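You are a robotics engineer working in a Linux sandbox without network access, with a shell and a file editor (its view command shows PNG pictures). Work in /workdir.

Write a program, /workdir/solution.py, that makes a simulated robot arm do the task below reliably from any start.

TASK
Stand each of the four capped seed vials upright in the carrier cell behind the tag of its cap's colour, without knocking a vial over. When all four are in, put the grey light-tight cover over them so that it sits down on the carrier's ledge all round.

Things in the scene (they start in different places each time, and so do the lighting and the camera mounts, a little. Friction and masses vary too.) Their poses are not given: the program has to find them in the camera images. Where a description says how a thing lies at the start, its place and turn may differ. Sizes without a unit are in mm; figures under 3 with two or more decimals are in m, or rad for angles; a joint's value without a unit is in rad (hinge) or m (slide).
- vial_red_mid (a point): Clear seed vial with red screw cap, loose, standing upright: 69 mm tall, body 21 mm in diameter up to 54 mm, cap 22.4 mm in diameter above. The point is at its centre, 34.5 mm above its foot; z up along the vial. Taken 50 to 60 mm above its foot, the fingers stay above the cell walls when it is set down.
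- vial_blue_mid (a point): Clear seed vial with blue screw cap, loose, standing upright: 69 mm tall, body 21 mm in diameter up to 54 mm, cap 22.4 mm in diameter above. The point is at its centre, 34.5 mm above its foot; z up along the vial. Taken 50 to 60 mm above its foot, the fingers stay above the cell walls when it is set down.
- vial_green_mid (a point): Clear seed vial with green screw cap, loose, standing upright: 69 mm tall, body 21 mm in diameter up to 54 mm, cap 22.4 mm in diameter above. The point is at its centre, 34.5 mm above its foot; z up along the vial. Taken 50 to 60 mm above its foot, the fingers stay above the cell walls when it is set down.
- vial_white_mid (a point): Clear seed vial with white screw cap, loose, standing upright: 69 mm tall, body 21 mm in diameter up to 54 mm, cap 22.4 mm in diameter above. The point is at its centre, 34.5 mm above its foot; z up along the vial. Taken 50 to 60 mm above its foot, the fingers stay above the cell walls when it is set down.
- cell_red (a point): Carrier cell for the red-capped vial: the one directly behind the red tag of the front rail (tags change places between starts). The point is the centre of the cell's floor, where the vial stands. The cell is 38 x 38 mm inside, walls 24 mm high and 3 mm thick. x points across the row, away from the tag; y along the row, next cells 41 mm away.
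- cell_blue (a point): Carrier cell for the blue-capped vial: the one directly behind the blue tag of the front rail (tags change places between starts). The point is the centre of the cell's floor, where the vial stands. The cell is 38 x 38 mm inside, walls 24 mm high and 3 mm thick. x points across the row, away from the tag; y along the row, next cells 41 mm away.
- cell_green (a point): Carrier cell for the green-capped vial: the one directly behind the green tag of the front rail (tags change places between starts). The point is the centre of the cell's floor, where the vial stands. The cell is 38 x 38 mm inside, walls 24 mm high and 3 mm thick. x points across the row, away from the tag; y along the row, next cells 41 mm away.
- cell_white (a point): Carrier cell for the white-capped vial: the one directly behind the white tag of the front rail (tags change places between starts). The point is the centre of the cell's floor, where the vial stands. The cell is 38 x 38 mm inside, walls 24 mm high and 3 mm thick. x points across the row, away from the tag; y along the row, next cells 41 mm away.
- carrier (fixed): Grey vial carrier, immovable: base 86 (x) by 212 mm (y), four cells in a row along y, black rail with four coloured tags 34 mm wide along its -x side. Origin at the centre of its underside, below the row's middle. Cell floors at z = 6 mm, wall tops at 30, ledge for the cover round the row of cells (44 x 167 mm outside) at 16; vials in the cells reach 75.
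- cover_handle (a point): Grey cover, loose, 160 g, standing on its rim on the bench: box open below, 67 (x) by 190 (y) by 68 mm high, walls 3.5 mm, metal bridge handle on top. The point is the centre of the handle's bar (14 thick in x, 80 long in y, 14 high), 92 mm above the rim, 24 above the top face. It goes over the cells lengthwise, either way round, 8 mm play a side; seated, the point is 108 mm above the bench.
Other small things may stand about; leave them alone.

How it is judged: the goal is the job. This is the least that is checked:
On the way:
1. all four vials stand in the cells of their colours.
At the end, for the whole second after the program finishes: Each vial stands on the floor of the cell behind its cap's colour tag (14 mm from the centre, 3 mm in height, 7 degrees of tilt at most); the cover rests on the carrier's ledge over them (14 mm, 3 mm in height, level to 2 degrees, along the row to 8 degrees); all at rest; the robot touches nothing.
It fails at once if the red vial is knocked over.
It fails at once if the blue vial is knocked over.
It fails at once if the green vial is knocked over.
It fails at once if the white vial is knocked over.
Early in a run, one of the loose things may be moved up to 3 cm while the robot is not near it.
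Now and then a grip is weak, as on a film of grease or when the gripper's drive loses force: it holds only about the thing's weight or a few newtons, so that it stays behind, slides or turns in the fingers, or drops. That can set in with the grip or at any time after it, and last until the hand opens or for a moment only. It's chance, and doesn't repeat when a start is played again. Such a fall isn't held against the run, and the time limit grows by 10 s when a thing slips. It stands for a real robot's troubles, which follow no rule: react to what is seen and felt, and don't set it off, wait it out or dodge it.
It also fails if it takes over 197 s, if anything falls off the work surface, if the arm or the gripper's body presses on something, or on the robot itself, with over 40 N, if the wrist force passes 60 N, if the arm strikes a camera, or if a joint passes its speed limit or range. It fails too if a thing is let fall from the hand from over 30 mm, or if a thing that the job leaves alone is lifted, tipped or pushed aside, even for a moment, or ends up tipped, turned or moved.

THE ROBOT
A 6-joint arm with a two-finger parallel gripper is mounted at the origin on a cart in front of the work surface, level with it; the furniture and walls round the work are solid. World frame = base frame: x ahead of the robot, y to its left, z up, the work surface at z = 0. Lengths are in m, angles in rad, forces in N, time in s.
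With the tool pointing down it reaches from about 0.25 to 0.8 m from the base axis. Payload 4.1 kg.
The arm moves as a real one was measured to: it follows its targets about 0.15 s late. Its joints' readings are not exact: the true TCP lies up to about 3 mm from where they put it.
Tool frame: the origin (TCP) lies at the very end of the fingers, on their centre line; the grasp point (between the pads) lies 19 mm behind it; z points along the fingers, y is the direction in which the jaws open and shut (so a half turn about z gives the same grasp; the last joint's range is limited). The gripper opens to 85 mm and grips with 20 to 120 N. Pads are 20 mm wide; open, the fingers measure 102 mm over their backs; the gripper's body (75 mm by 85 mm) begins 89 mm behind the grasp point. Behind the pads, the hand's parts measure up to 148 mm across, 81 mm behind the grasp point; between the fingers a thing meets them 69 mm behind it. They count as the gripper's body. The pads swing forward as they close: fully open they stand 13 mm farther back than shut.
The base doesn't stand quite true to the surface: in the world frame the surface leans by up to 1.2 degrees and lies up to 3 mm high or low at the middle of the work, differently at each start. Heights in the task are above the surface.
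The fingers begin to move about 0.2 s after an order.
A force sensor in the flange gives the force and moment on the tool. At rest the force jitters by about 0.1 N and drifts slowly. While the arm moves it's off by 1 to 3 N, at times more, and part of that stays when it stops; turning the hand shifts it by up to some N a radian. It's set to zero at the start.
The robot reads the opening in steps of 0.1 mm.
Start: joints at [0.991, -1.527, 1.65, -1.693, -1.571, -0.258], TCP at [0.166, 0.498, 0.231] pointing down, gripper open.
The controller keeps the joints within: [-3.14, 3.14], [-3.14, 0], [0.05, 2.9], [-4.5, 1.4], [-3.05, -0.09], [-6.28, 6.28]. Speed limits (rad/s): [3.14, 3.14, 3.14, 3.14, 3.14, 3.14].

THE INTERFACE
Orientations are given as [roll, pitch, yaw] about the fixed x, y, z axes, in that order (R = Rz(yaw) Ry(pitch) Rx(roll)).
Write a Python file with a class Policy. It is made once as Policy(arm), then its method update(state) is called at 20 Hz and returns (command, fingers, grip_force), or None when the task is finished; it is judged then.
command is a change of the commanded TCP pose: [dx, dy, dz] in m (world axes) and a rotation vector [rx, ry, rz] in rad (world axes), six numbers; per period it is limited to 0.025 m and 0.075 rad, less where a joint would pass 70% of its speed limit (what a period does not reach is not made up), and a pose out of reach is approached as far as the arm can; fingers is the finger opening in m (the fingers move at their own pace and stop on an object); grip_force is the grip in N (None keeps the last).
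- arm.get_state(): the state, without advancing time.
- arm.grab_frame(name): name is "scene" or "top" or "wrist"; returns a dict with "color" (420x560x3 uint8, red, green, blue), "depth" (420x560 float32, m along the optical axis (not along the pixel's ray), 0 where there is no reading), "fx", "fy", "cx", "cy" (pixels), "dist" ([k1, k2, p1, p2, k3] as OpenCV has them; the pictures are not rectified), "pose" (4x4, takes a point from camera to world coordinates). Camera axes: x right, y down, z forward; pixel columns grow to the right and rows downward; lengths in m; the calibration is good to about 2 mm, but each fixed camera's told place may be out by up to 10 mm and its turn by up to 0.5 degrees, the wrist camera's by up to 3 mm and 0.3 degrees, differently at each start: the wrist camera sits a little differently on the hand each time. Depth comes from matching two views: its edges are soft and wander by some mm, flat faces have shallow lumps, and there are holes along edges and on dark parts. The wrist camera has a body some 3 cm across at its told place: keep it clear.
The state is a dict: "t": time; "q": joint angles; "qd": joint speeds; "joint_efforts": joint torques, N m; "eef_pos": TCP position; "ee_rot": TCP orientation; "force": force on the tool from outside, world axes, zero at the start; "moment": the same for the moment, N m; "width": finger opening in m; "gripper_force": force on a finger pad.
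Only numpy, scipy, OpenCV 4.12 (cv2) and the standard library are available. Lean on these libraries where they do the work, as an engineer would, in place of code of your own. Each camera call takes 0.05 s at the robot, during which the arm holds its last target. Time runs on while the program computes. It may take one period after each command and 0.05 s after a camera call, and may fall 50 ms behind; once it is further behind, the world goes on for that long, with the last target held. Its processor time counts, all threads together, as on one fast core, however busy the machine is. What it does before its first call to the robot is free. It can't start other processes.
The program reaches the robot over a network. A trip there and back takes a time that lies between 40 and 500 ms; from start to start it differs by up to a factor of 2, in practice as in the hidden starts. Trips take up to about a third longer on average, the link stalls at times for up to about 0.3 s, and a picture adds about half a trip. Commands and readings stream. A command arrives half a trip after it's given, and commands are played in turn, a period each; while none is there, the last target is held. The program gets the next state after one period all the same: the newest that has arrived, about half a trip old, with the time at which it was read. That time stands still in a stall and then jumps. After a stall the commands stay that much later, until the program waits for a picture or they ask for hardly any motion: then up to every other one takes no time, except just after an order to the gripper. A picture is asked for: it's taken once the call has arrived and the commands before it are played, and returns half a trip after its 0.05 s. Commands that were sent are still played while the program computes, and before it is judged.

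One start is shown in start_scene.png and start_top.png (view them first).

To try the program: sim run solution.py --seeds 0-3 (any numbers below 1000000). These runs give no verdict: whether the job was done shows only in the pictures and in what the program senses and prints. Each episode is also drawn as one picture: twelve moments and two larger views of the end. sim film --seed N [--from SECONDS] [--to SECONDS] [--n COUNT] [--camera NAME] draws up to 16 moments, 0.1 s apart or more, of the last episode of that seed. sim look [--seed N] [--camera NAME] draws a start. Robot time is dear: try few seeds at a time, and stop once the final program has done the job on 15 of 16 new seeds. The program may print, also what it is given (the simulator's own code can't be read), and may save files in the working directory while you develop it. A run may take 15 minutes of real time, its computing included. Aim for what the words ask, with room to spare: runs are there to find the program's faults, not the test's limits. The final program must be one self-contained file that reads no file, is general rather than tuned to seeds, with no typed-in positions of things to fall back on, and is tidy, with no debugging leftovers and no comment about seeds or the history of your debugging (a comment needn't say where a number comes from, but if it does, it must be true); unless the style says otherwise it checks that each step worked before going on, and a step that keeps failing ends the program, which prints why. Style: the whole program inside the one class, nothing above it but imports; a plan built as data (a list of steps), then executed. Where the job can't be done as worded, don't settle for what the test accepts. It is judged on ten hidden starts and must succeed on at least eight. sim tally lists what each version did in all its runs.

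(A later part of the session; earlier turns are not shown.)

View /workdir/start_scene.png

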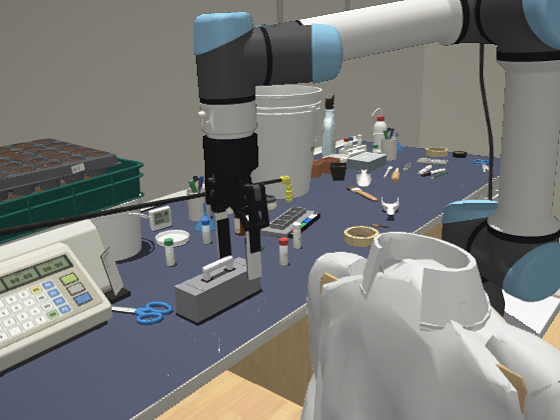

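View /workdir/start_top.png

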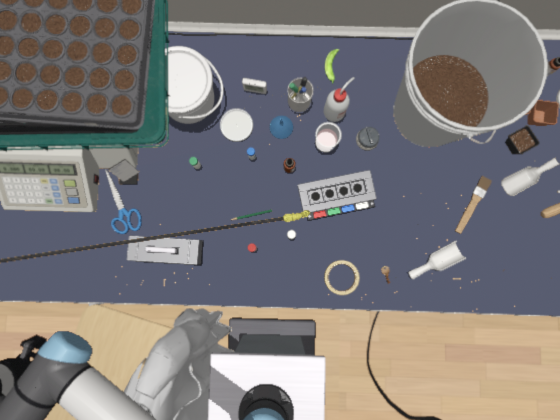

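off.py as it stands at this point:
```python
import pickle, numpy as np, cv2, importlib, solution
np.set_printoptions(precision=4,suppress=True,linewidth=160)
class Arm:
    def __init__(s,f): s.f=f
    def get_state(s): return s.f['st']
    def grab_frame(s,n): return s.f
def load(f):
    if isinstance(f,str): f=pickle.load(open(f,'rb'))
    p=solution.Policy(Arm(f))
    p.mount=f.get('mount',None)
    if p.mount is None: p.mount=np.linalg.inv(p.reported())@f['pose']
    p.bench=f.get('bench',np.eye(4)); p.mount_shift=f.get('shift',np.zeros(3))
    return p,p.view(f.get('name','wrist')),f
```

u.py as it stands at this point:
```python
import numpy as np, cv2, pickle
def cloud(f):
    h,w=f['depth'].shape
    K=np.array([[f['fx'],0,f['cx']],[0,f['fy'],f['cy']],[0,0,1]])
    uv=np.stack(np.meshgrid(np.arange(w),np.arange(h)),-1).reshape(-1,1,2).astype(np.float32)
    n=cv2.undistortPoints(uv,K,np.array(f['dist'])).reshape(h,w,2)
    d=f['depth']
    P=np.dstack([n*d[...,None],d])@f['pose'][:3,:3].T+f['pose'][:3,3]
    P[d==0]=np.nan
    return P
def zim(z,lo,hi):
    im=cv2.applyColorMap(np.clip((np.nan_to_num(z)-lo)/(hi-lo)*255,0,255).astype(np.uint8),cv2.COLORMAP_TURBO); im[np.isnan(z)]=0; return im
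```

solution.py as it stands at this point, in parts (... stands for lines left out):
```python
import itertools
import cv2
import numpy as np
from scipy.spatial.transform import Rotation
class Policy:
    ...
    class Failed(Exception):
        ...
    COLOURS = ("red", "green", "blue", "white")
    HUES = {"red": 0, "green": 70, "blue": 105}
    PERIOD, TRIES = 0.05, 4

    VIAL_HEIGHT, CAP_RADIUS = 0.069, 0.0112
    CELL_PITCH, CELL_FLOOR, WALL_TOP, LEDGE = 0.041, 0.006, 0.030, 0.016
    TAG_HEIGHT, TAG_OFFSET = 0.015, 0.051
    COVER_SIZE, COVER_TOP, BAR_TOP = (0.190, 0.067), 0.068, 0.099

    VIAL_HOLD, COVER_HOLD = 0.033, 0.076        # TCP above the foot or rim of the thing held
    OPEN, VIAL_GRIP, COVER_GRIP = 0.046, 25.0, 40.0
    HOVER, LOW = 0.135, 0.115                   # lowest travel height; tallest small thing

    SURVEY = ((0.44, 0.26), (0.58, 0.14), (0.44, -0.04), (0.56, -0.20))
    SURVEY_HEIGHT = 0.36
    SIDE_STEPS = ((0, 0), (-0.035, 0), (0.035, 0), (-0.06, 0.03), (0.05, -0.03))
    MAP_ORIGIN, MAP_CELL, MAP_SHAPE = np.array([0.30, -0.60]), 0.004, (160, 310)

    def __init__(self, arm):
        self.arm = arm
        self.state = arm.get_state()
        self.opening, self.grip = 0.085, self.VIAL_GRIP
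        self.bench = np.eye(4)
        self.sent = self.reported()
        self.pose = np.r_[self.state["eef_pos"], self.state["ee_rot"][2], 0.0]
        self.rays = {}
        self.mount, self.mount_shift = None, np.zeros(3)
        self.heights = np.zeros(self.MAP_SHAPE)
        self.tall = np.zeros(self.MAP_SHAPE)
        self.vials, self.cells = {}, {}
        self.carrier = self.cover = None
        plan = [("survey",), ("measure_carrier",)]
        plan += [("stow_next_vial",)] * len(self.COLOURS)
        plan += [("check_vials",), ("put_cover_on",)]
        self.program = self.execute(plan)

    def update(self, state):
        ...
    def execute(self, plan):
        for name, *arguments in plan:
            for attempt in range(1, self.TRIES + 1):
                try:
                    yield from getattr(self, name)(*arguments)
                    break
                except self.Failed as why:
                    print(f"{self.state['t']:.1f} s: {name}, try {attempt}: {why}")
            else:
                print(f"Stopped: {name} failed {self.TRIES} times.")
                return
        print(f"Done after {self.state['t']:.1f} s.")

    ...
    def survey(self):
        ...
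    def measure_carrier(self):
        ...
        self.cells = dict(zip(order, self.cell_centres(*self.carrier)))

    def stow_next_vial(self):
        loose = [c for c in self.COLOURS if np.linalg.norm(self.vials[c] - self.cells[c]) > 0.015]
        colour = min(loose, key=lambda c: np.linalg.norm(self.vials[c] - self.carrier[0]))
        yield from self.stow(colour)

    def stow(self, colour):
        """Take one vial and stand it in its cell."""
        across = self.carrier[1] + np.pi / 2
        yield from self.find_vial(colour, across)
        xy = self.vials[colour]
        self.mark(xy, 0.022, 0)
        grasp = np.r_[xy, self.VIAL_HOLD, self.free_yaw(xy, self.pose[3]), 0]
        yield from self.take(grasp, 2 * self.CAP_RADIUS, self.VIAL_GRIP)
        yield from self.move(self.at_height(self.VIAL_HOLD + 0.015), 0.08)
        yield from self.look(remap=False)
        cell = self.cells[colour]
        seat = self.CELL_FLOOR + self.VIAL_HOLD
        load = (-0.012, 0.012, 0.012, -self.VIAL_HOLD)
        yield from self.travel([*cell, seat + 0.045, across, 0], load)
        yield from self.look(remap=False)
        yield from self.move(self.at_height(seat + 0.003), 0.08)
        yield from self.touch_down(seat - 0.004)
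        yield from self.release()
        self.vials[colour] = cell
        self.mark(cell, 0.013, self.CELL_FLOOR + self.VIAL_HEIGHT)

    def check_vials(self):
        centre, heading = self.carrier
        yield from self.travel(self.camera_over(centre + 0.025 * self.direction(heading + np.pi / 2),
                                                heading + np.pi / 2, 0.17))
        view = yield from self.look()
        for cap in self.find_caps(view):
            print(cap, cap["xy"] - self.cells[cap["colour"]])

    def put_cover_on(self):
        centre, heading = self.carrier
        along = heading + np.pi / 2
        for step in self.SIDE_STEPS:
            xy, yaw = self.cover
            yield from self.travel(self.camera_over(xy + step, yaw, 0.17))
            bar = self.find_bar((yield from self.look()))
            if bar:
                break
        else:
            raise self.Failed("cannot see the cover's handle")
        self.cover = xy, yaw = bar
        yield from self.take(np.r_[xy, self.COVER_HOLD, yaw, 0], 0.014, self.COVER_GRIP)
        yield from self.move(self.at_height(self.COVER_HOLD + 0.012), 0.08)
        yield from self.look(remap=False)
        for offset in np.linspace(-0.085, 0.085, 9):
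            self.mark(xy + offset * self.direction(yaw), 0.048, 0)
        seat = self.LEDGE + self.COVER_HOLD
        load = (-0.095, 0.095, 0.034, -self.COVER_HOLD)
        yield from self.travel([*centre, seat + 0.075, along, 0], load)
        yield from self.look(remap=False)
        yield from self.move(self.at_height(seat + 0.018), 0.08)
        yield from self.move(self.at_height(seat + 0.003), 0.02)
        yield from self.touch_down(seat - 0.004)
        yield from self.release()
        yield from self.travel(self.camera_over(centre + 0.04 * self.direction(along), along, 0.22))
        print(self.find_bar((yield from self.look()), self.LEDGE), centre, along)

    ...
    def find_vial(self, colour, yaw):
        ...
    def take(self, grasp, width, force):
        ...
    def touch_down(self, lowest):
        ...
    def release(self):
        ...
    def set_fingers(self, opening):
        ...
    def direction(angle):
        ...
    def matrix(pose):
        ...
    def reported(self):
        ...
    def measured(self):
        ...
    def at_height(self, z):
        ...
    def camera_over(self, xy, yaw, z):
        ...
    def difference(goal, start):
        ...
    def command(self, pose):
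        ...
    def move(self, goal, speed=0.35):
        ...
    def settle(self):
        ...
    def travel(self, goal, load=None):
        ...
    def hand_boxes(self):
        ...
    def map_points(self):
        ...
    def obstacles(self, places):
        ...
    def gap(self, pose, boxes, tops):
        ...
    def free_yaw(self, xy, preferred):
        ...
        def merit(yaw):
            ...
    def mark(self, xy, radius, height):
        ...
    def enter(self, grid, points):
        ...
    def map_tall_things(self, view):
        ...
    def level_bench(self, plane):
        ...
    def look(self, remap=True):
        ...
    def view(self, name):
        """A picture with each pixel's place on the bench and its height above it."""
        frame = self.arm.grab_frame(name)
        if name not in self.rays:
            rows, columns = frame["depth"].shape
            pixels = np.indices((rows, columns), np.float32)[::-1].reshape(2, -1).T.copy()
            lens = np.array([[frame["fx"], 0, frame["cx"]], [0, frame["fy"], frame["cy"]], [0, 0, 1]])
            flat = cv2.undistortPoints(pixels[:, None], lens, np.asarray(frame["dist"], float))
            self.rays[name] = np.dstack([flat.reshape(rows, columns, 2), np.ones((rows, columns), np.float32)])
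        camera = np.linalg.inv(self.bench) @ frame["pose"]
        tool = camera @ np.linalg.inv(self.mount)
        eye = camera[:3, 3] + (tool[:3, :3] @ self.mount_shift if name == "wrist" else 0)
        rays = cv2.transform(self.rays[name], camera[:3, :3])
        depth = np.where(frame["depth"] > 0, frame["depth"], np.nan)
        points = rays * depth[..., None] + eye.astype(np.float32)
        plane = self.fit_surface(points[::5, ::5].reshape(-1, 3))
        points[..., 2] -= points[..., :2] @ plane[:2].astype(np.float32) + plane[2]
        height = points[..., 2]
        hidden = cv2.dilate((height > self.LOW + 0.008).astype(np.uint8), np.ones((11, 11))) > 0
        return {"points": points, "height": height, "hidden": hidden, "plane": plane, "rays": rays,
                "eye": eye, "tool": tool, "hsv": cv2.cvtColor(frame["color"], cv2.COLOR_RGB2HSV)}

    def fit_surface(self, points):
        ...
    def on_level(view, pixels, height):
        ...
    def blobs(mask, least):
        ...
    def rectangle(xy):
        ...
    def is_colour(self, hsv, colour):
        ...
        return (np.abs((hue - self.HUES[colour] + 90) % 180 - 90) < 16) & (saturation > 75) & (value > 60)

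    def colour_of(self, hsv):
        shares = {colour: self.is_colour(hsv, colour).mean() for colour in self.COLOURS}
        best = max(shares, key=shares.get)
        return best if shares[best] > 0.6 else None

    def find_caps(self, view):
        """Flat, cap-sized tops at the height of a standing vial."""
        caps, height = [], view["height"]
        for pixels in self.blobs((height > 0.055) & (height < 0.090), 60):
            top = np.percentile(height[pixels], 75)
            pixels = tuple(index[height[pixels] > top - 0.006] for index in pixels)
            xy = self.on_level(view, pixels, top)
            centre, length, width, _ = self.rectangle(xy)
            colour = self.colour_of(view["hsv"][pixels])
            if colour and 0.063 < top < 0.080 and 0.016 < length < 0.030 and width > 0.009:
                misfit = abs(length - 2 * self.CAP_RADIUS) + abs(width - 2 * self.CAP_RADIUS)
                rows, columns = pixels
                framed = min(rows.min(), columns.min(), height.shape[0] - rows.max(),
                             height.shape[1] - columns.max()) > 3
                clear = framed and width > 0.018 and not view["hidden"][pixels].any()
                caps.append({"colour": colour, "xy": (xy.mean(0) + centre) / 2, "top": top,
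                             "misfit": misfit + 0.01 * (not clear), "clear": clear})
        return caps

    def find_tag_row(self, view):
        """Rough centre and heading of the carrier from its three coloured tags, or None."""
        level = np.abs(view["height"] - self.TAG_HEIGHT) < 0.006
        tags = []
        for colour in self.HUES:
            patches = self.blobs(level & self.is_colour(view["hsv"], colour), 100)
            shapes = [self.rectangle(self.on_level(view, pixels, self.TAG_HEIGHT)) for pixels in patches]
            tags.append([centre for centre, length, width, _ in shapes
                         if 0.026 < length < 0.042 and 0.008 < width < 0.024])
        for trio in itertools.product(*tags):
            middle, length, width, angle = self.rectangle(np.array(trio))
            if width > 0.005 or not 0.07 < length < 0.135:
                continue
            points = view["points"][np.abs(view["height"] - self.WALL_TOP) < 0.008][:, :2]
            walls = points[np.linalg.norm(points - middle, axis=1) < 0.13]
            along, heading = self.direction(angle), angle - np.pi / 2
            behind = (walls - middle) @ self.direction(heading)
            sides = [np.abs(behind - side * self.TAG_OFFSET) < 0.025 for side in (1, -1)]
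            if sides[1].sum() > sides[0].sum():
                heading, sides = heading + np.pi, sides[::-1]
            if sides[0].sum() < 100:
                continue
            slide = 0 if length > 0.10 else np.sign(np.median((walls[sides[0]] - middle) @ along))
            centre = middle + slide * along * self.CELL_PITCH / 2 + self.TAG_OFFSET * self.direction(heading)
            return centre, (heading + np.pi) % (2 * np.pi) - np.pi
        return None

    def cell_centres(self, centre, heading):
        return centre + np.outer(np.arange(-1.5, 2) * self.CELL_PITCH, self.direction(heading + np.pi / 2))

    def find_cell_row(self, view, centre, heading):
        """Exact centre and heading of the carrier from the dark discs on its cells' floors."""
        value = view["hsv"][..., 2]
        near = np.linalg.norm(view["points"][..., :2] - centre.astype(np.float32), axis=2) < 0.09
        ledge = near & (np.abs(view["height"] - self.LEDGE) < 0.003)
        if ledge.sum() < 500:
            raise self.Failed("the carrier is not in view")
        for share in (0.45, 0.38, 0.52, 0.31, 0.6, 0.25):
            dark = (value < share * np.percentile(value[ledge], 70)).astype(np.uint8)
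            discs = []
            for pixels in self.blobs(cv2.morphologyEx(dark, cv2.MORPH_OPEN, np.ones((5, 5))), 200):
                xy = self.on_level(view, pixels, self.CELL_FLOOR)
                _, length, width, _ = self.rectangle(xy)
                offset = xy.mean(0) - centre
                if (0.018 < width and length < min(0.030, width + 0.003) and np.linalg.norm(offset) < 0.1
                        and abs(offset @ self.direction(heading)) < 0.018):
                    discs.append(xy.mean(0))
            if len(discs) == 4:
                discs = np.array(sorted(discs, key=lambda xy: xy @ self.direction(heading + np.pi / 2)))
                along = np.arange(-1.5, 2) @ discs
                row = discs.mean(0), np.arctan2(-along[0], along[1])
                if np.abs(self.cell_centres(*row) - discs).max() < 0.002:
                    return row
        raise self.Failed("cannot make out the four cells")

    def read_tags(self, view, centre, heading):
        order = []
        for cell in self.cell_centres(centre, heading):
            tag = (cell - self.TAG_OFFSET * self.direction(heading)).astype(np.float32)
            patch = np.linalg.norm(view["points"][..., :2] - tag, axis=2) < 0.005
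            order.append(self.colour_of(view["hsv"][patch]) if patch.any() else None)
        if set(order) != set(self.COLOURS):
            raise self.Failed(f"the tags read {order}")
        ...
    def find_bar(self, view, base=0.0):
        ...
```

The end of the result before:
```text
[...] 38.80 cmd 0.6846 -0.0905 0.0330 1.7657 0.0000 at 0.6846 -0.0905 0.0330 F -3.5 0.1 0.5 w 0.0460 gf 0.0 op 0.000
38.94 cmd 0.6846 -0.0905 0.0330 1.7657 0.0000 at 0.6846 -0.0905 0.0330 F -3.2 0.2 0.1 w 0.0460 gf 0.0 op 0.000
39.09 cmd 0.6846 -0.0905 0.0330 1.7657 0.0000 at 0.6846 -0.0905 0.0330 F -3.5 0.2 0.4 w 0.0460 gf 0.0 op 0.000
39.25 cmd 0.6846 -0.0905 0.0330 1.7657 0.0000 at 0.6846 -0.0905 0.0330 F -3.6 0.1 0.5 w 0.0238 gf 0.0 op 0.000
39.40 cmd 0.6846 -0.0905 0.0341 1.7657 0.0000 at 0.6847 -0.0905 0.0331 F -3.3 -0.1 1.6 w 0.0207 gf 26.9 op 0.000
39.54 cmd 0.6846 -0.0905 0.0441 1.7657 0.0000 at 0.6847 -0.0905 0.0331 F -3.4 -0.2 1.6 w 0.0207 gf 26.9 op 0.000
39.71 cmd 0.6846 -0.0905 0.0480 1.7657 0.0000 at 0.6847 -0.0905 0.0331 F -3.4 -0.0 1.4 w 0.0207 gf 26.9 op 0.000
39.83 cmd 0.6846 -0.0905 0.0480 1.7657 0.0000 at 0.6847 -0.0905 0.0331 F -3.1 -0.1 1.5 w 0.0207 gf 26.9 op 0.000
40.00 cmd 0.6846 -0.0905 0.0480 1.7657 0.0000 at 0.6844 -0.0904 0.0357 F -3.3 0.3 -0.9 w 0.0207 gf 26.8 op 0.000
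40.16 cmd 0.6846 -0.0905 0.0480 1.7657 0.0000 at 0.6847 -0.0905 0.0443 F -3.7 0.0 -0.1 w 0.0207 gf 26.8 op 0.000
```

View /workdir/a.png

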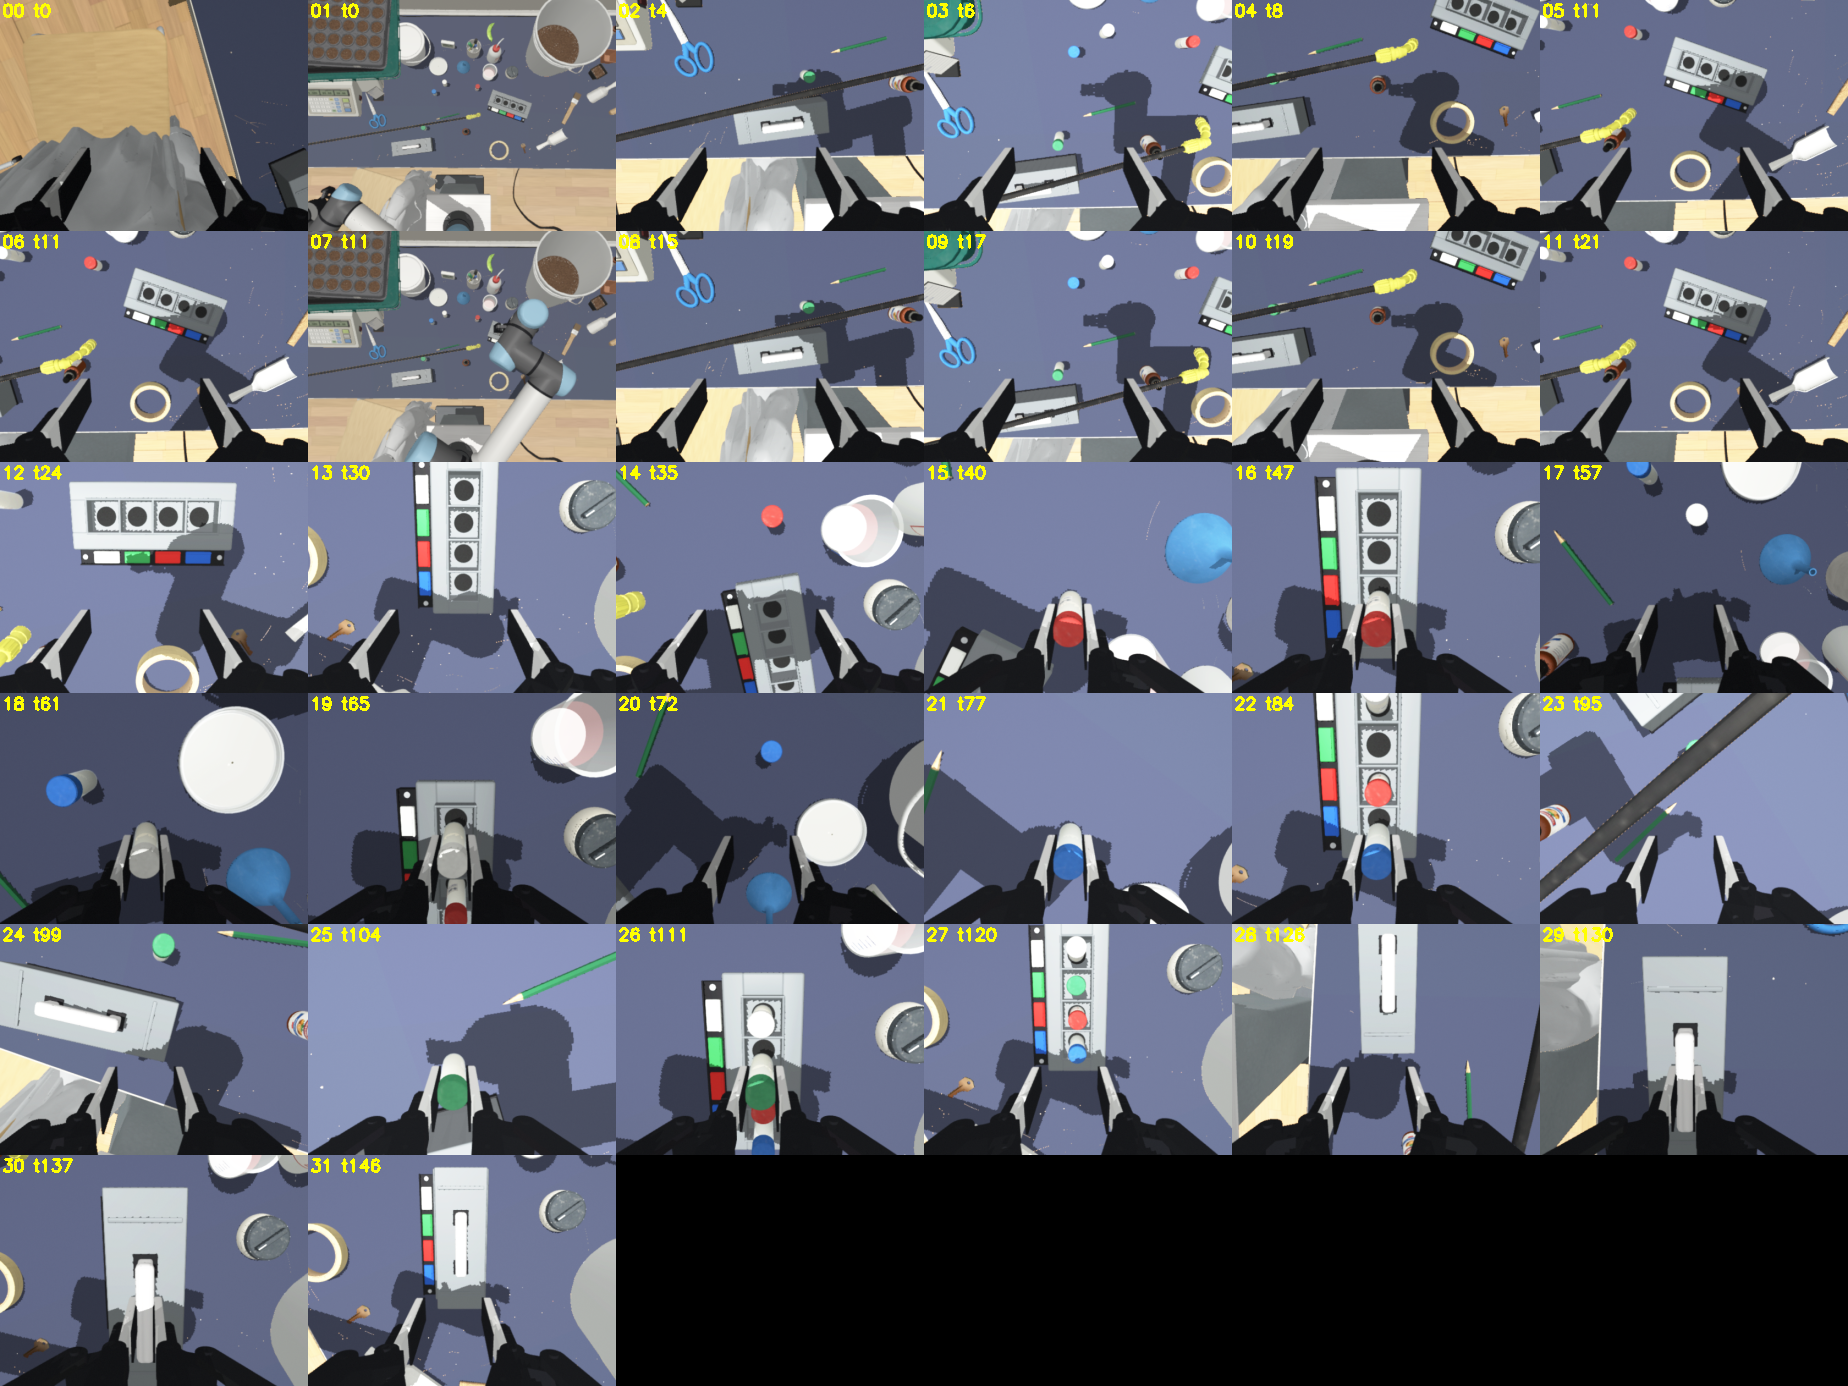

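```bash
cd /workdir; awk '/# frame 16/{p=1;n=0} /# frame 30/{p=1;n=0} p{n++; if(n>22&&n<105&&n%3==0)print; }' d/8abe6/log.txt | awk '{print $1,$5,$11,$13,$14,$15,$17,$19,$21}'; python3 -c "
from off import *
from u import zim
p,v,f=load('d/8abe6/03.pkl'); h=v['height']
for px in p.blobs((h>.045)&(h<.09),30):
    top=np.percentile(h[px],75); q=tuple(i[h[px]>top-.006] for i in px); print(len(px[0]),top,p.rectangle(p.on_level(v,q,top)),p.colour_of(v['hsv'][q]))
ims=[]
for i in (15,18,19,25,29):
    p,v,f=load('d/8abe6/%02d.pkl'%i)
    P=p.rays['wrist']*np.where(f['depth']>0,f['depth'],np.nan)[...,None]; T=P@p.mount[:3,:3].T+p.mount[:3,3]+p.mount_shift
    im=np.full((400,400,3),40,np.uint8); m=(np.abs(T[...,1])<.005)
    for (x,y,z),c in zip(T[m],f['color'][m]):
        cv2.circle(im,(int(200+x*3000),int(200+z*3000)),1,[int(k) for k in c[::-1]],-1)
    im[200]=90;im[:,200]=90
    s=(slice(200,400),slice(170,370))
    ims.append(np.vstack([cv2.resize(f['color'][s][...,::-1],(400,400)),cv2.resize(zim(-T[s][...,2],-.04,.05),(400,400)),im]))
cv2.imwrite('a.png',np.hstack(ims))
"
```

View /workdir/a.png

```text
48.23 0.0420 0.0533 -0.2 -0.2 -0.2 0.0207 26.8 0.000
48.41 0.0420 0.0445 0.5 0.7 -0.1 0.0207 26.8 0.000
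48.56 0.0418 0.0423 -0.0 0.1 0.3 0.0207 26.8 0.000
48.68 0.0412 0.0420 -0.0 0.3 0.2 0.0207 26.8 0.000
48.85 0.0406 0.0420 0.1 0.3 0.3 0.0207 26.8 0.000
49.00 0.0400 0.0420 0.2 0.2 0.3 0.0207 26.8 0.000
49.16 0.0394 0.0417 -0.2 0.3 0.4 0.0207 26.8 0.000
49.26 0.0388 0.0413 -0.3 0.2 0.5 0.0207 26.8 0.000
49.44 0.0382 0.0406 0.1 0.1 0.7 0.0207 26.8 0.000
49.58 0.0376 0.0400 -0.1 0.2 0.2 0.0207 26.8 0.000
49.76 0.0370 0.0393 0.0 0.1 0.5 0.0207 26.8 0.000
49.91 0.0390 0.0390 -0.3 0.4 4.9 0.0207 27.2 0.046
50.05 0.0390 0.0389 -0.8 1.1 9.6 0.0207 27.6 0.046
50.20 0.0390 0.0388 -1.7 1.3 14.4 0.0207 28.0 0.046
50.36 0.0390 0.0389 -0.5 0.3 8.5 0.0207 27.5 0.046
50.48 0.0390 0.0391 0.2 0.2 1.6 0.0207 26.9 0.046
50.66 0.0390 0.0390 0.3 0.3 0.3 0.0428 0.0 0.046
50.73 0.0390 0.0390 -0.2 0.2 0.3 0.0460 0.0 0.046
50.94 0.0437 0.0390 0.0 0.2 0.2 0.0460 0.0 0.046
51.08 0.0639 0.0390 0.2 0.3 0.2 0.0460 0.0 0.046
51.24 0.0918 0.0390 -0.2 0.3 0.3 0.0460 0.0 0.046
51.40 0.1182 0.0393 -0.1 -0.0 -0.2 0.0460 0.0 0.046
51.53 0.1338 0.0444 -0.1 0.0 -1.2 0.0460 0.0 0.046
51.67 0.1385 0.0609 -0.5 0.3 -0.9 0.0460 0.0 0.046
51.82 0.1553 0.0853 0.1 -0.7 -0.2 0.0460 0.0 0.046
52.00 0.1826 0.1166 0.6 -0.2 1.0 0.0460 0.0 0.046
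52.15 0.2166 0.1314 0.0 0.1 0.3 0.0460 0.0 0.046
138.96 0.1099 0.1395 -0.0 0.1 -1.1 0.0115 41.1 0.000
139.11 0.1088 0.1290 0.1 0.3 -1.2 0.0115 41.1 0.000
139.26 0.1067 0.1192 0.1 0.7 -1.3 0.0115 41.1 0.000
139.39 0.1040 0.1131 0.2 0.5 -1.7 0.0115 41.1 0.000
139.54 0.1010 0.1100 -0.3 -0.0 -1.5 0.0115 41.1 0.000
139.70 0.0983 0.1083 0.2 0.3 -1.5 0.0115 41.1 0.000
139.82 0.0962 0.1067 -0.1 0.2 -1.2 0.0115 41.1 0.000
140.00 0.0951 0.1037 -0.4 0.4 -1.2 0.0115 41.1 0.000
140.15 0.0950 0.1008 0.3 0.6 -1.4 0.0115 41.1 0.000
140.31 0.0950 0.0981 -0.2 0.6 -1.6 0.0115 41.1 0.000
140.45 0.0950 0.0961 -0.2 0.3 -1.6 0.0115 41.1 0.000
140.58 0.0944 0.0951 -0.3 0.4 -1.8 0.0115 41.1 0.000
140.76 0.0938 0.0948 -0.2 0.6 -1.7 0.0115 41.1 0.000
140.91 0.0932 0.0948 -0.4 0.8 -1.5 0.0115 41.1 0.000
141.03 0.0926 0.0946 -0.1 0.6 -1.5 0.0115 41.1 0.000
141.20 0.0920 0.0941 -0.2 0.6 -1.1 0.0115 41.1 0.000
141.33 0.0914 0.0936 -0.1 0.8 -1.4 0.0115 41.1 0.000
141.50 0.0908 0.0929 0.4 0.7 -1.6 0.0115 41.1 0.000
141.63 0.0927 0.0927 -0.7 0.9 3.7 0.0115 41.6 0.046
141.81 0.0927 0.0926 -2.1 1.8 9.8 0.0115 42.2 0.046
141.94 0.0927 0.0925 -3.3 2.4 14.7 0.0115 42.6 0.046
142.07 0.0927 0.0926 0.4 0.5 5.6 0.0115 41.8 0.046
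142.22 0.0927 0.0926 0.0 0.4 -1.4 0.0140 3.3 0.046
142.41 0.0927 0.0927 -0.2 0.5 0.4 0.0411 0.0 0.046
142.55 0.0927 0.0927 0.1 0.5 0.2 0.0460 0.0 0.046
142.71 0.1057 0.0927 -0.1 0.5 0.7 0.0460 0.0 0.046
142.86 0.1297 0.0927 -0.1 0.4 0.2 0.0460 0.0 0.046
747 0.06968148 (array([ 0.7416, -0.1318]), 0.04875495147705078, 0.016696731567382814, np.float64(0.9532867679932425)) white
379 0.06896517 (array([0.7052, 0.0762]), 0.018391626358032227, 0.016270126342773437, np.float64(2.078883154439379)) white
545 0.068092234 (array([ 0.6856, -0.0892]), 0.021603260040283203, 0.019507709503173827, np.float64(1.1820103608438803)) red
1853 0.07667377 (array([0.6682, 0.405 ]), 0.07798506927490234, 0.03789794921875, np.float64(2.5514389523473784)) white
258 0.06880756 (array([0.665 , 0.1362]), 0.01469851303100586, 0.014104738235473632, np.float64(2.805520099833315)) blue
341 0.06810271 (array([0.4775, 0.1708]), 0.022103706359863282, 0.017454153060913087, np.float64(2.824794062432491)) green
468 0.06700634 (array([ 0.4679, -0.0303]), 0.029840139389038085, 0.016624780654907228, np.float64(1.8292082569112493)) None
3403 0.06885049 (array([0.4136, 0.2137]), 0.15677542114257811, 0.05120349884033203, np.float64(1.869901008827767)) white
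1280 0.07065425 (array([0.3589, 0.2121]), 0.17925613403320312, 0.02487092971801758, np.float64(1.821986146864361)) white
```

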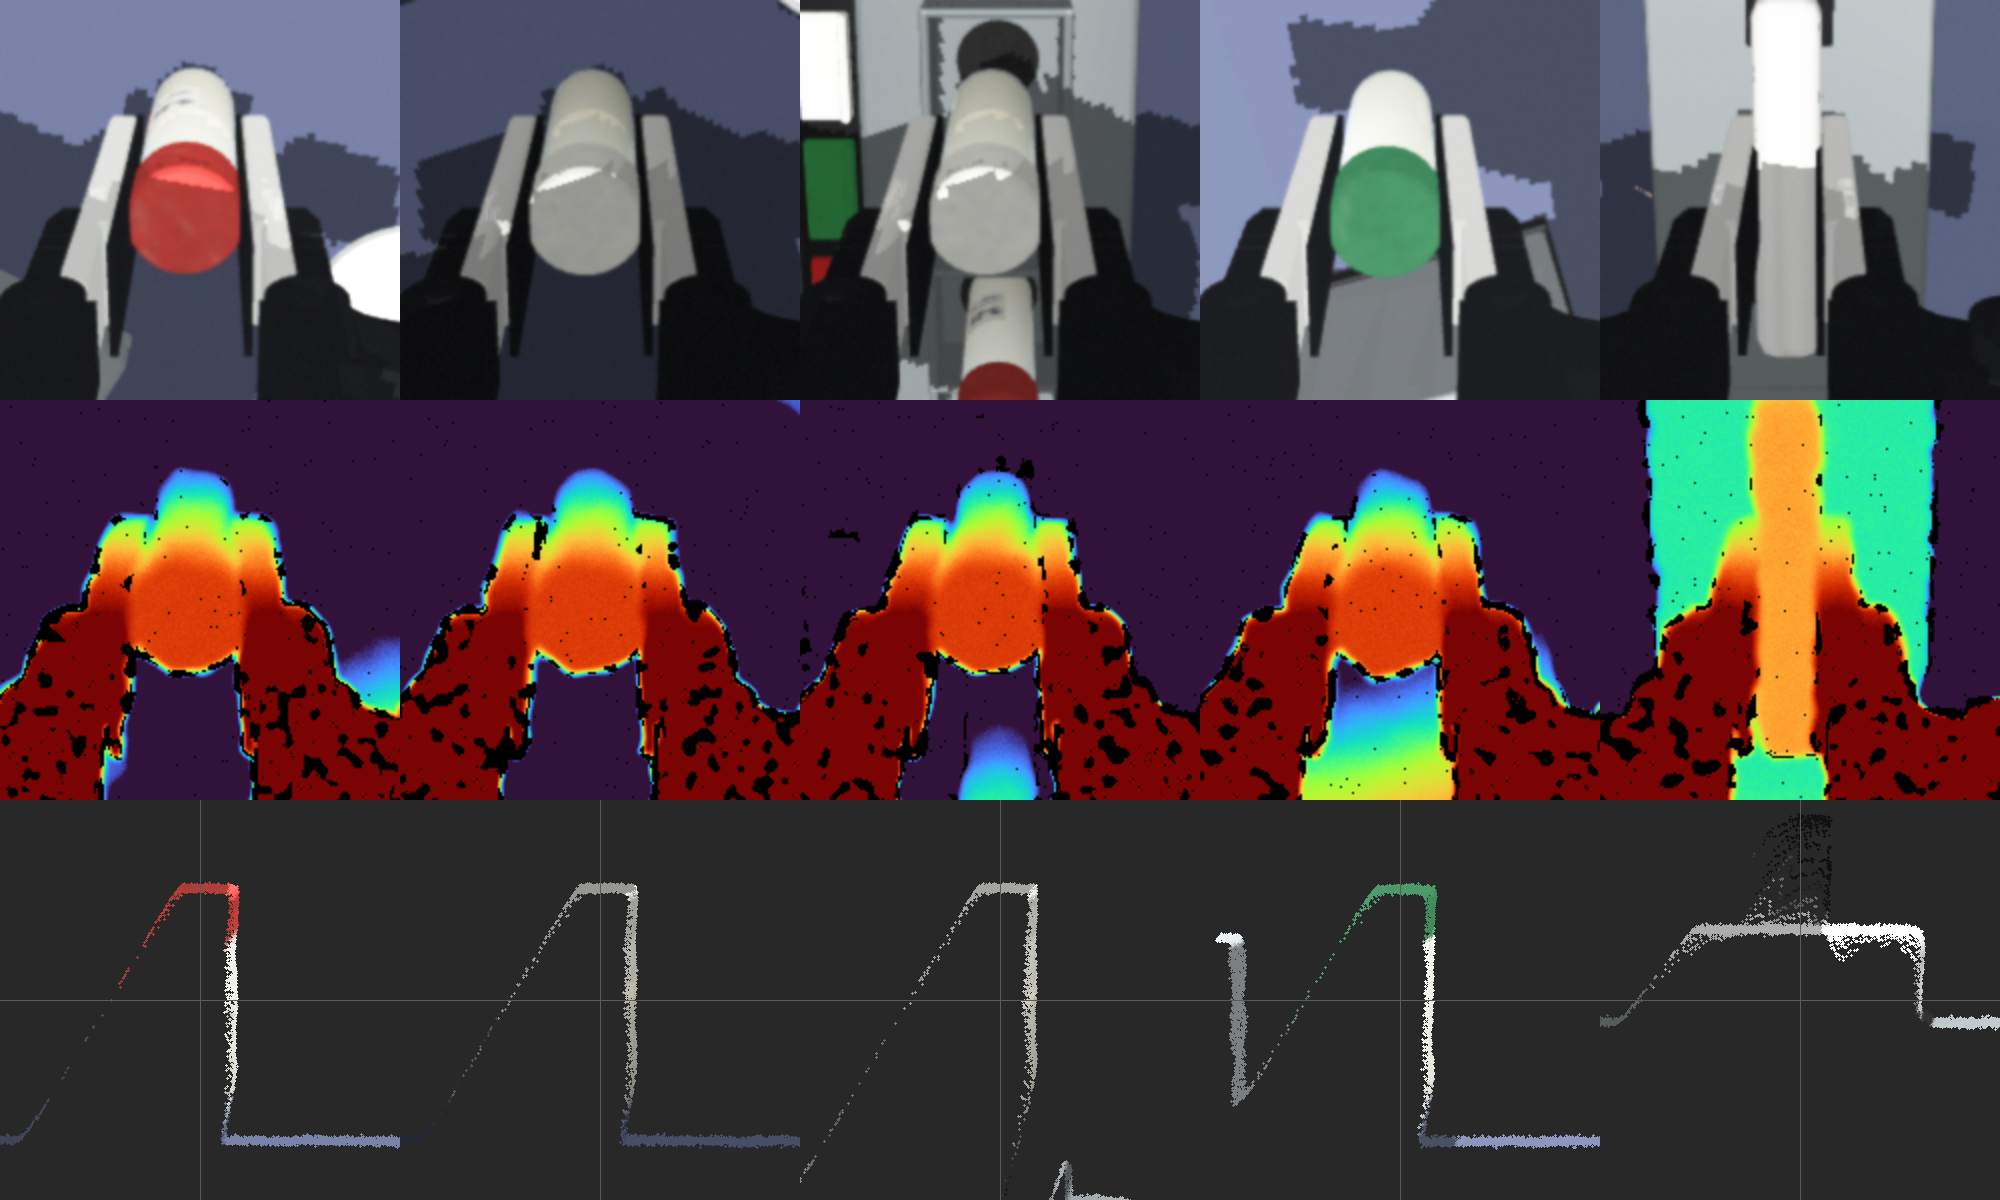

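```bash
cd /workdir; cat > ed.py <<'E'
import re
def swap(s,name,new):
    m=re.search(r'(    @staticmethod\n)?    def %s\(.*?(?=\n    def |\n    @|\n    # ---|\Z)'%name,s,re.S); assert m,name
    return s[:m.start()]+new.strip('\n')+'\n'+s[m.end():]
def rep(s,a,b):
    assert s.count(a)==1,(s.count(a),a); return s.replace(a,b)
E
cat > e1.py <<'E'
from ed import *
s=open('solution.py').read()
s=rep(s,'plan = [("survey",), ','plan = [("map_surroundings",), ("survey",), ')
s=swap(s,'survey','''
    def map_surroundings(self):
        """Note the wrist camera's mounting and the big things on the bench, then rise above them."""
        self.mount = np.linalg.inv(self.reported()) @ self.arm.grab_frame("wrist")["pose"]
        self.map_tall_things(self.view("top"))
        yield from self.move(self.at_height(self.SURVEY_HEIGHT))

    def survey(self):
        """Map the bench and find everything roughly."""
        planes, caps = [], []
        for spot in self.SURVEY + self.SIDE_STEPS[self.attempt]:
            yield from self.move([*spot, self.SURVEY_HEIGHT, 0, 0], 0.45)
            view = yield from self.look()
            planes.append(view["plane"])
            caps += self.find_caps(view)
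            self.carrier = self.find_tag_row(view) or self.carrier
        self.level_bench(np.mean(planes, axis=0))
        self.cover = self.find_cover_in_map()
        for cap in sorted(caps, key=lambda cap: -cap["misfit"]):
            self.vials[cap["colour"]] = cap["xy"]
        missing = [f"the {colour} vial" for colour in self.COLOURS if colour not in self.vials]
        missing += ["the carrier"] * (self.carrier is None) + ["the cover"] * (self.cover is None)
        if missing:
            raise self.Failed("cannot see " + ", ".join(missing))
''')
s=rep(s,'for attempt in range(1, self.TRIES + 1):','for self.attempt in range(self.TRIES):')
s=rep(s,'try {attempt}','try {self.attempt + 1}')
s=rep(s,'SURVEY = ((0.44, 0.26), (0.58, 0.14), (0.44, -0.04), (0.56, -0.20))','SURVEY = np.array([(0.42, 0.26), (0.60, 0.16), (0.44, 0.02), (0.58, -0.17)])')
s=rep(s,'SIDE_STEPS = ((0, 0), (-0.035, 0), (0.035, 0), (-0.06, 0.03), (0.05, -0.03))','SIDE_STEPS = np.array([(0, 0), (-0.035, 0), (0.035, 0), (-0.06, 0.03), (0.05, -0.03)])')
s=swap(s,'stow','''
    def stow(self, colour):
        """Take one vial and stand it in its cell."""
        across = self.carrier[1] + np.pi / 2
        yield from self.find_vial(colour, across)
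        xy, cell = self.vials[colour], self.cells[colour]
        yield from self.pick(self.VIAL, np.r_[xy, self.VIAL["hold"], self.free_yaw(xy, self.pose[3]), 0], 0)
        self.mark(xy, 0.022, 0)
        yield from self.put(self.VIAL, cell, self.CELL_FLOOR, across, 0.045)
        self.vials[colour] = cell
        view = yield from self.look()
        print([(c["colour"], (c["xy"] - cell).round(4), round(c["top"], 4), c["clear"]) for c in self.find_caps(view) if c["colour"] == colour])
''')
s=swap(s,'put_cover_on','''
    def put_cover_on(self):
        centre, heading = self.carrier
        along = heading + np.pi / 2
        for step in self.SIDE_STEPS:
            xy, yaw = self.cover
            yield from self.travel(self.camera_over(xy + step - 0.02 * self.direction(yaw) * -1, yaw, 0.17))
            bar = self.find_bar((yield from self.look()))
            if bar:
                break
        else:
            raise self.Failed("cannot see the cover's handle")
        self.cover = xy, yaw = bar
        yield from self.pick(self.COVER, np.r_[xy, self.COVER["hold"], yaw, 0], 0)
        for offset in np.linspace(-0.085, 0.085, 9):
            self.mark(xy + offset * self.direction(yaw), 0.048, 0)
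        yield from self.put(self.COVER, centre, self.LEDGE, along, 0.075)
        yield from self.travel(self.camera_over(centre + 0.04 * self.direction(along), along, 0.22))
        print(self.find_bar((yield from self.look()), self.LEDGE), centre, along)
''')
s=swap(s,'take','''
    def pick(self, thing, grasp, base):
        """Grip a thing that stands at the height base, lift it a little and check that it came along."""
        self.opening, self.grip = self.OPEN, thing["grip"]
        yield from self.move(np.r_[grasp[:2], self.pose[2], grasp[3:]])
        yield from self.move(grasp, 0.15)
        yield from self.settle()
        yield from self.set_fingers(0.0)
        if abs(self.state["width"] - thing["width"]) > 0.004:
            yield from self.release()
            raise self.Failed("the fingers did not close on the thing")
        yield from self.move(self.at_height(grasp[2] + 0.012), 0.08)
        self.held = yield from self.measure_held(thing)
        if self.held is None or abs(self.held[1] - thing["hold"]) > 0.005 or abs(self.held[2]) > 0.08:
            if self.held is not None:
                yield from self.move(self.pose_for(grasp[:2], base + 0.001, grasp[3]), 0.05)
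            yield from self.release()
            raise self.Failed("it slipped in the fingers")

    def put(self, thing, xy, base, yaw, above):
        """Carry the held thing over a place, see how it sits in the hand and set it down."""
        load = (-thing["half_length"], thing["half_length"], thing["half_width"], -self.held[1])
        yield from self.travel(self.pose_for(xy, base + above, yaw), load)
        self.held = yield from self.measure_held(thing)
        if self.held is None:
            yield from self.release()
            yield from self.look()
            raise self.Failed("dropped")
        yield from self.move(self.pose_for(xy, base + above, yaw), 0.1)
        yield from self.move(self.pose_for(xy, base + 0.002, yaw), 0.06)
        touched = yield from self.touch_down(self.pose[2] - 0.006)
        print("touched", touched, round(self.pose[2] - self.pose_for(xy, base, yaw)[2], 4))
        yield from self.release()

    def pose_for(self, xy, z, yaw):
        """The hand pose that has the held thing upright with its foot at a point."""
        x, depth, turn = self.held
        offset = self.matrix([0, 0, 0, yaw, -turn])[:3, :3] @ [x, 0, depth]
        return np.r_[np.r_[xy, z] - offset, yaw, -turn]

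    def measure_held(self, thing):
        """The held thing's foot (x and z in the tool frame) and its turn between the pads, or None."""
        view = yield from self.look(remap=False)
        held = self.find_held(view, thing) if self.state["width"] > thing["width"] / 2 else None
        print(f"{self.state['t']:.1f} held", held if held is None else held.round(4), self.state["width"], round(self.state["gripper_force"], 1))
        return held
''')
s=rep(s,'''    VIAL_HOLD, COVER_HOLD = 0.033, 0.076        # TCP above the foot or rim of the thing held
    OPEN, VIAL_GRIP, COVER_GRIP = 0.046, 25.0, 40.0
''','''    # hold: TCP above the foot; strip: the range of |y| in the tool frame in which the top shows.
    VIAL = {"hold": 0.033, "width": 0.021, "grip": 25.0, "top": VIAL_HEIGHT,
            "half_length": 0.011, "half_width": 0.011, "strip": (0.0, 0.004), "ahead": -0.06}
    COVER = {"hold": 0.076, "width": 0.013, "grip": 40.0, "top": COVER_TOP,
             "half_length": 0.095, "half_width": 0.034, "strip": (0.012, 0.028), "ahead": 0.025}
    OPEN = 0.046
''')
s=s.replace('0.085, self.VIAL_GRIP','0.085, self.VIAL["grip"]').replace('self.VIAL_HOLD','self.VIAL["hold"]')
s=rep(s,'''        points[..., 2] -= points''','''        raw = points.copy()
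        points[..., 2] -= points''')
s=rep(s,'''"eye": eye, "tool": tool,''','''"raw": raw, "eye": eye, "tool": tool,''')
s=swap(s,'find_caps','''
    def find_caps(self, view):
        """Lone, flat, cap-sized tops at the height of a standing vial."""
        caps, height = [], view["height"]
        for blob in self.blobs((height > 0.052) & (height < 0.090), 60):
            top = np.percentile(height[blob], 80)
            pixels = tuple(index[height[blob] > top - 0.007] for index in blob)
            xy = self.on_level(view, pixels, top)
            centre, length, width, _ = self.rectangle(xy)
            colour = self.colour_of(view["hsv"][pixels])
            if not (colour and 0.063 < top < 0.080 and 0.011 < length < 0.029 and width > 0.008
                    and self.rectangle(view["points"][blob][:, :2])[1] < 0.036
                    and np.linalg.norm(centre) < self.REACH):
                continue
            rows, columns = pixels
            framed = min(rows.min(), columns.min(), height.shape[0] - rows.max(),
                         height.shape[1] - columns.max()) > 3
            whole = framed and not view["hidden"][pixels].any()
            caps.append({"colour": colour, "xy": (xy.mean(0) + centre) / 2, "top": top,
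                         "clear": whole and width > 0.016,
                         "misfit": length - width + abs(top - self.VIAL_HEIGHT) + 0.02 * (not whole)})
        return caps

    def find_held(self, view, thing):
        """Fit the corner of top and front face to the outline of the thing between the fingers."""
        points = view["raw"].reshape(-1, 3)[view["height"].ravel() > 0.006]
        x, y, z = ((points - view["tool"][:3, 3]) @ view["tool"][:3, :3]).T
        inner, outer = thing["strip"]
        keep = ((np.abs(y) >= inner) & (np.abs(y) < outer) & (x > thing["ahead"])
                & (x < thing["half_length"] + 0.04) & (z > -0.055) & (z < 0.036))
        x, z = x[keep], z[keep]
        if len(x) < 150:
            return None

        def densest(values):
            values = np.sort(values)
            counts = np.searchsorted(values, values + 0.0025) - np.arange(len(values))
            return counts.max(), values[counts.argmax()] + 0.00125

        def coordinates(turn):
            return x * np.cos(turn) - z * np.sin(turn), x * np.sin(turn) + z * np.cos(turn)

        def support(turn):
            across, down = coordinates(turn)
            return densest(down)[0] + densest(across)[0]

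        turn = max(np.radians(np.arange(-60, 61, 2)), key=support)
        for _ in range(2):
            across, down = coordinates(turn)
            top = densest(down)[1]
            on_top = np.abs(down - top) < 0.0015
            front = np.percentile(across[on_top], 99)
            on_front = (np.abs(across - front) < 0.003) & (down > top + 0.016)
            if thing is self.VIAL and on_front.sum() > 80:
                turn += np.polyfit(down[on_front], across[on_front], 1)[0]
            else:
                turn -= np.polyfit(across[on_top], down[on_top], 1)[0]
        across, down = coordinates(turn)
        middle = np.percentile(across[on_top], 99) - thing["half_length"]
        foot = np.median(down[on_top]) + thing["top"]
        return np.array([middle * np.cos(turn) + foot * np.sin(turn),
                         foot * np.cos(turn) - middle * np.sin(turn), turn])

    def find_cover_in_map(self):
        """Rough centre and heading of the cover: where its outline holds most of the map at its height."""
        level = (np.abs(self.heights - self.COVER_TOP) < 0.006) | (np.abs(self.heights - self.BAR_TOP) < 0.008)
        offsets = (np.indices((53, 53)).transpose(1, 2, 0) - 26) * self.MAP_CELL
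        best, most = None, 0.4
        for yaw in np.radians(np.arange(0, 180, 6)):
            outline = ((np.abs(offsets @ self.direction(yaw)) < self.COVER["half_length"])
                       & (np.abs(offsets @ self.direction(yaw + np.pi / 2)) < self.COVER["half_width"]))
            share = cv2.filter2D(level.astype(np.float32), -1, outline / outline.sum(),
                                 borderType=cv2.BORDER_CONSTANT)
            if share.max() > most:
                best, most = (self.map_points().reshape(-1, 2)[share.argmax()], yaw), share.max()
        return best
''')
s=rep(s,'    OPEN = 0.046\n','    OPEN, REACH = 0.046, 0.78\n')
s=rep(s,'self.carrier = self.cover = None','self.carrier = self.cover = self.held = None')
open('solution.py','w').write(s)
E
python3 e1.py; python3 -c "
from off import *
import glob,time
for d in ('8abe6','6875f'):
  hs=None
  for n in sorted(glob.glob(f'd/{d}/*.pkl'))[2:]:
    p,v,f=load(n); w=f['st']['width']
    if w<.03: t=time.time();print(n,p.find_held(v,p.VIAL if w>.016 else p.COVER),time.time()-t)
    elif f['hand'][2]>.3 and n[-6:-4]<'06':
        print(n,[(c['colour'],c['xy'],round(float(c['misfit']),4)) for c in p.find_caps(v)])
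        if hs is not None: p.heights=hs
        p.enter(p.heights, v['points'][~v['hidden'] & np.isfinite(v['height'])]); hs=p.heights; t=time.time(); print(p.find_cover_in_map(),time.time()-t)
"
```

```text
d/8abe6/02.pkl [('green', array([0.4769, 0.1747]), 0.0022)]
(array([0.386, 0.226]), np.float64(1.6755160819145565)) 0.09852147102355957
d/8abe6/03.pkl [('white', array([0.7048, 0.076 ]), 0.0029), ('red', array([ 0.6856, -0.0888]), 0.0038), ('blue', array([0.6652, 0.1364]), 0.0016), ('green', array([0.4775, 0.1705]), 0.0046)]
(array([0.382, 0.226]), np.float64(1.6755160819145565)) 0.10637903213500977
d/8abe6/04.pkl []
(array([0.382, 0.226]), np.float64(1.6755160819145565)) 0.09861040115356445
d/8abe6/05.pkl [('white', array([0.7001, 0.0699]), 0.0208), ('red', array([ 0.6806, -0.0921]), 0.0053)]
(array([0.382, 0.226]), np.float64(1.6755160819145565)) 0.09528779983520508
d/8abe6/15.pkl [0.0014 0.0319 0.0008] 0.010567188262939453
d/8abe6/16.pkl [-0.      0.0319 -0.018 ] 0.010960578918457031
d/8abe6/18.pkl [0.0011 0.0319 0.0044] 0.009730815887451172
d/8abe6/19.pkl [0.001  0.0319 0.0002] 0.010730743408203125
d/8abe6/21.pkl [-0.0014  0.0318 -0.02  ] 0.009328126907348633
d/8abe6/22.pkl [-0.0009  0.0319 -0.0108] 0.01413273811340332
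d/8abe6/25.pkl [-0.0002  0.0322 -0.0102] 0.013649463653564453
d/8abe6/26.pkl [0.0008 0.0322 0.0063] 0.014342069625854492
d/8abe6/29.pkl [-0.0011  0.0754 -0.0021] 0.04561114311218262
d/8abe6/30.pkl [-0.001   0.0755 -0.0018] 0.043827056884765625
d/6875f/02.pkl [('blue', array([0.4416, 0.0493]), 0.0096)]
(array([0.366, 0.354]), np.float64(1.7802358370342162)) 0.09315228462219238
d/6875f/03.pkl [('green', array([0.7013, 0.0299]), 0.0074), ('red', array([0.6681, 0.1183]), 0.0027), ('white', array([0.5005, 0.0021]), 0.0079)]
(array([0.366, 0.354]), np.float64(1.7802358370342162)) 0.09376263618469238
d/6875f/04.pkl [('white', array([0.4973, 0.    ]), 0.0224), ('blue', array([0.4367, 0.0446]), 0.0056)]
(array([0.366, 0.354]), np.float64(1.7802358370342162)) 0.09774208068847656
d/6875f/05.pkl [('green', array([0.6985, 0.0263]), 0.008), ('blue', array([0.4357, 0.0411]), 0.0072)]
(array([0.366, 0.354]), np.float64(1.7802358370342162)) 0.09841346740722656
d/6875f/15.pkl [ 0.0046  0.0329 -0.002 ] 0.0054779052734375
d/6875f/16.pkl [-0.0007  0.033  -0.0182] 0.009792089462280273
d/6875f/19.pkl [-0.0013  0.0323 -0.0146] 0.009930849075317383
d/6875f/20.pkl [-0.001   0.0322 -0.0109] 0.010252237319946289
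d/6875f/23.pkl [-0.002   0.0329 -0.0077] 0.008990049362182617
d/6875f/24.pkl [0.0395 0.0779 0.002 ] 0.01424860954284668
d/6875f/26.pkl [-0.0001  0.0322 -0.0058] 0.013502836227416992
d/6875f/27.pkl [-0.0007  0.0321 -0.0128] 0.011387348175048828
d/6875f/30.pkl [-0.0011  0.0747 -0.001 ] 0.047255754470825195
d/6875f/31.pkl [-0.0011  0.0748 -0.0007] 0.04708528518676758
```

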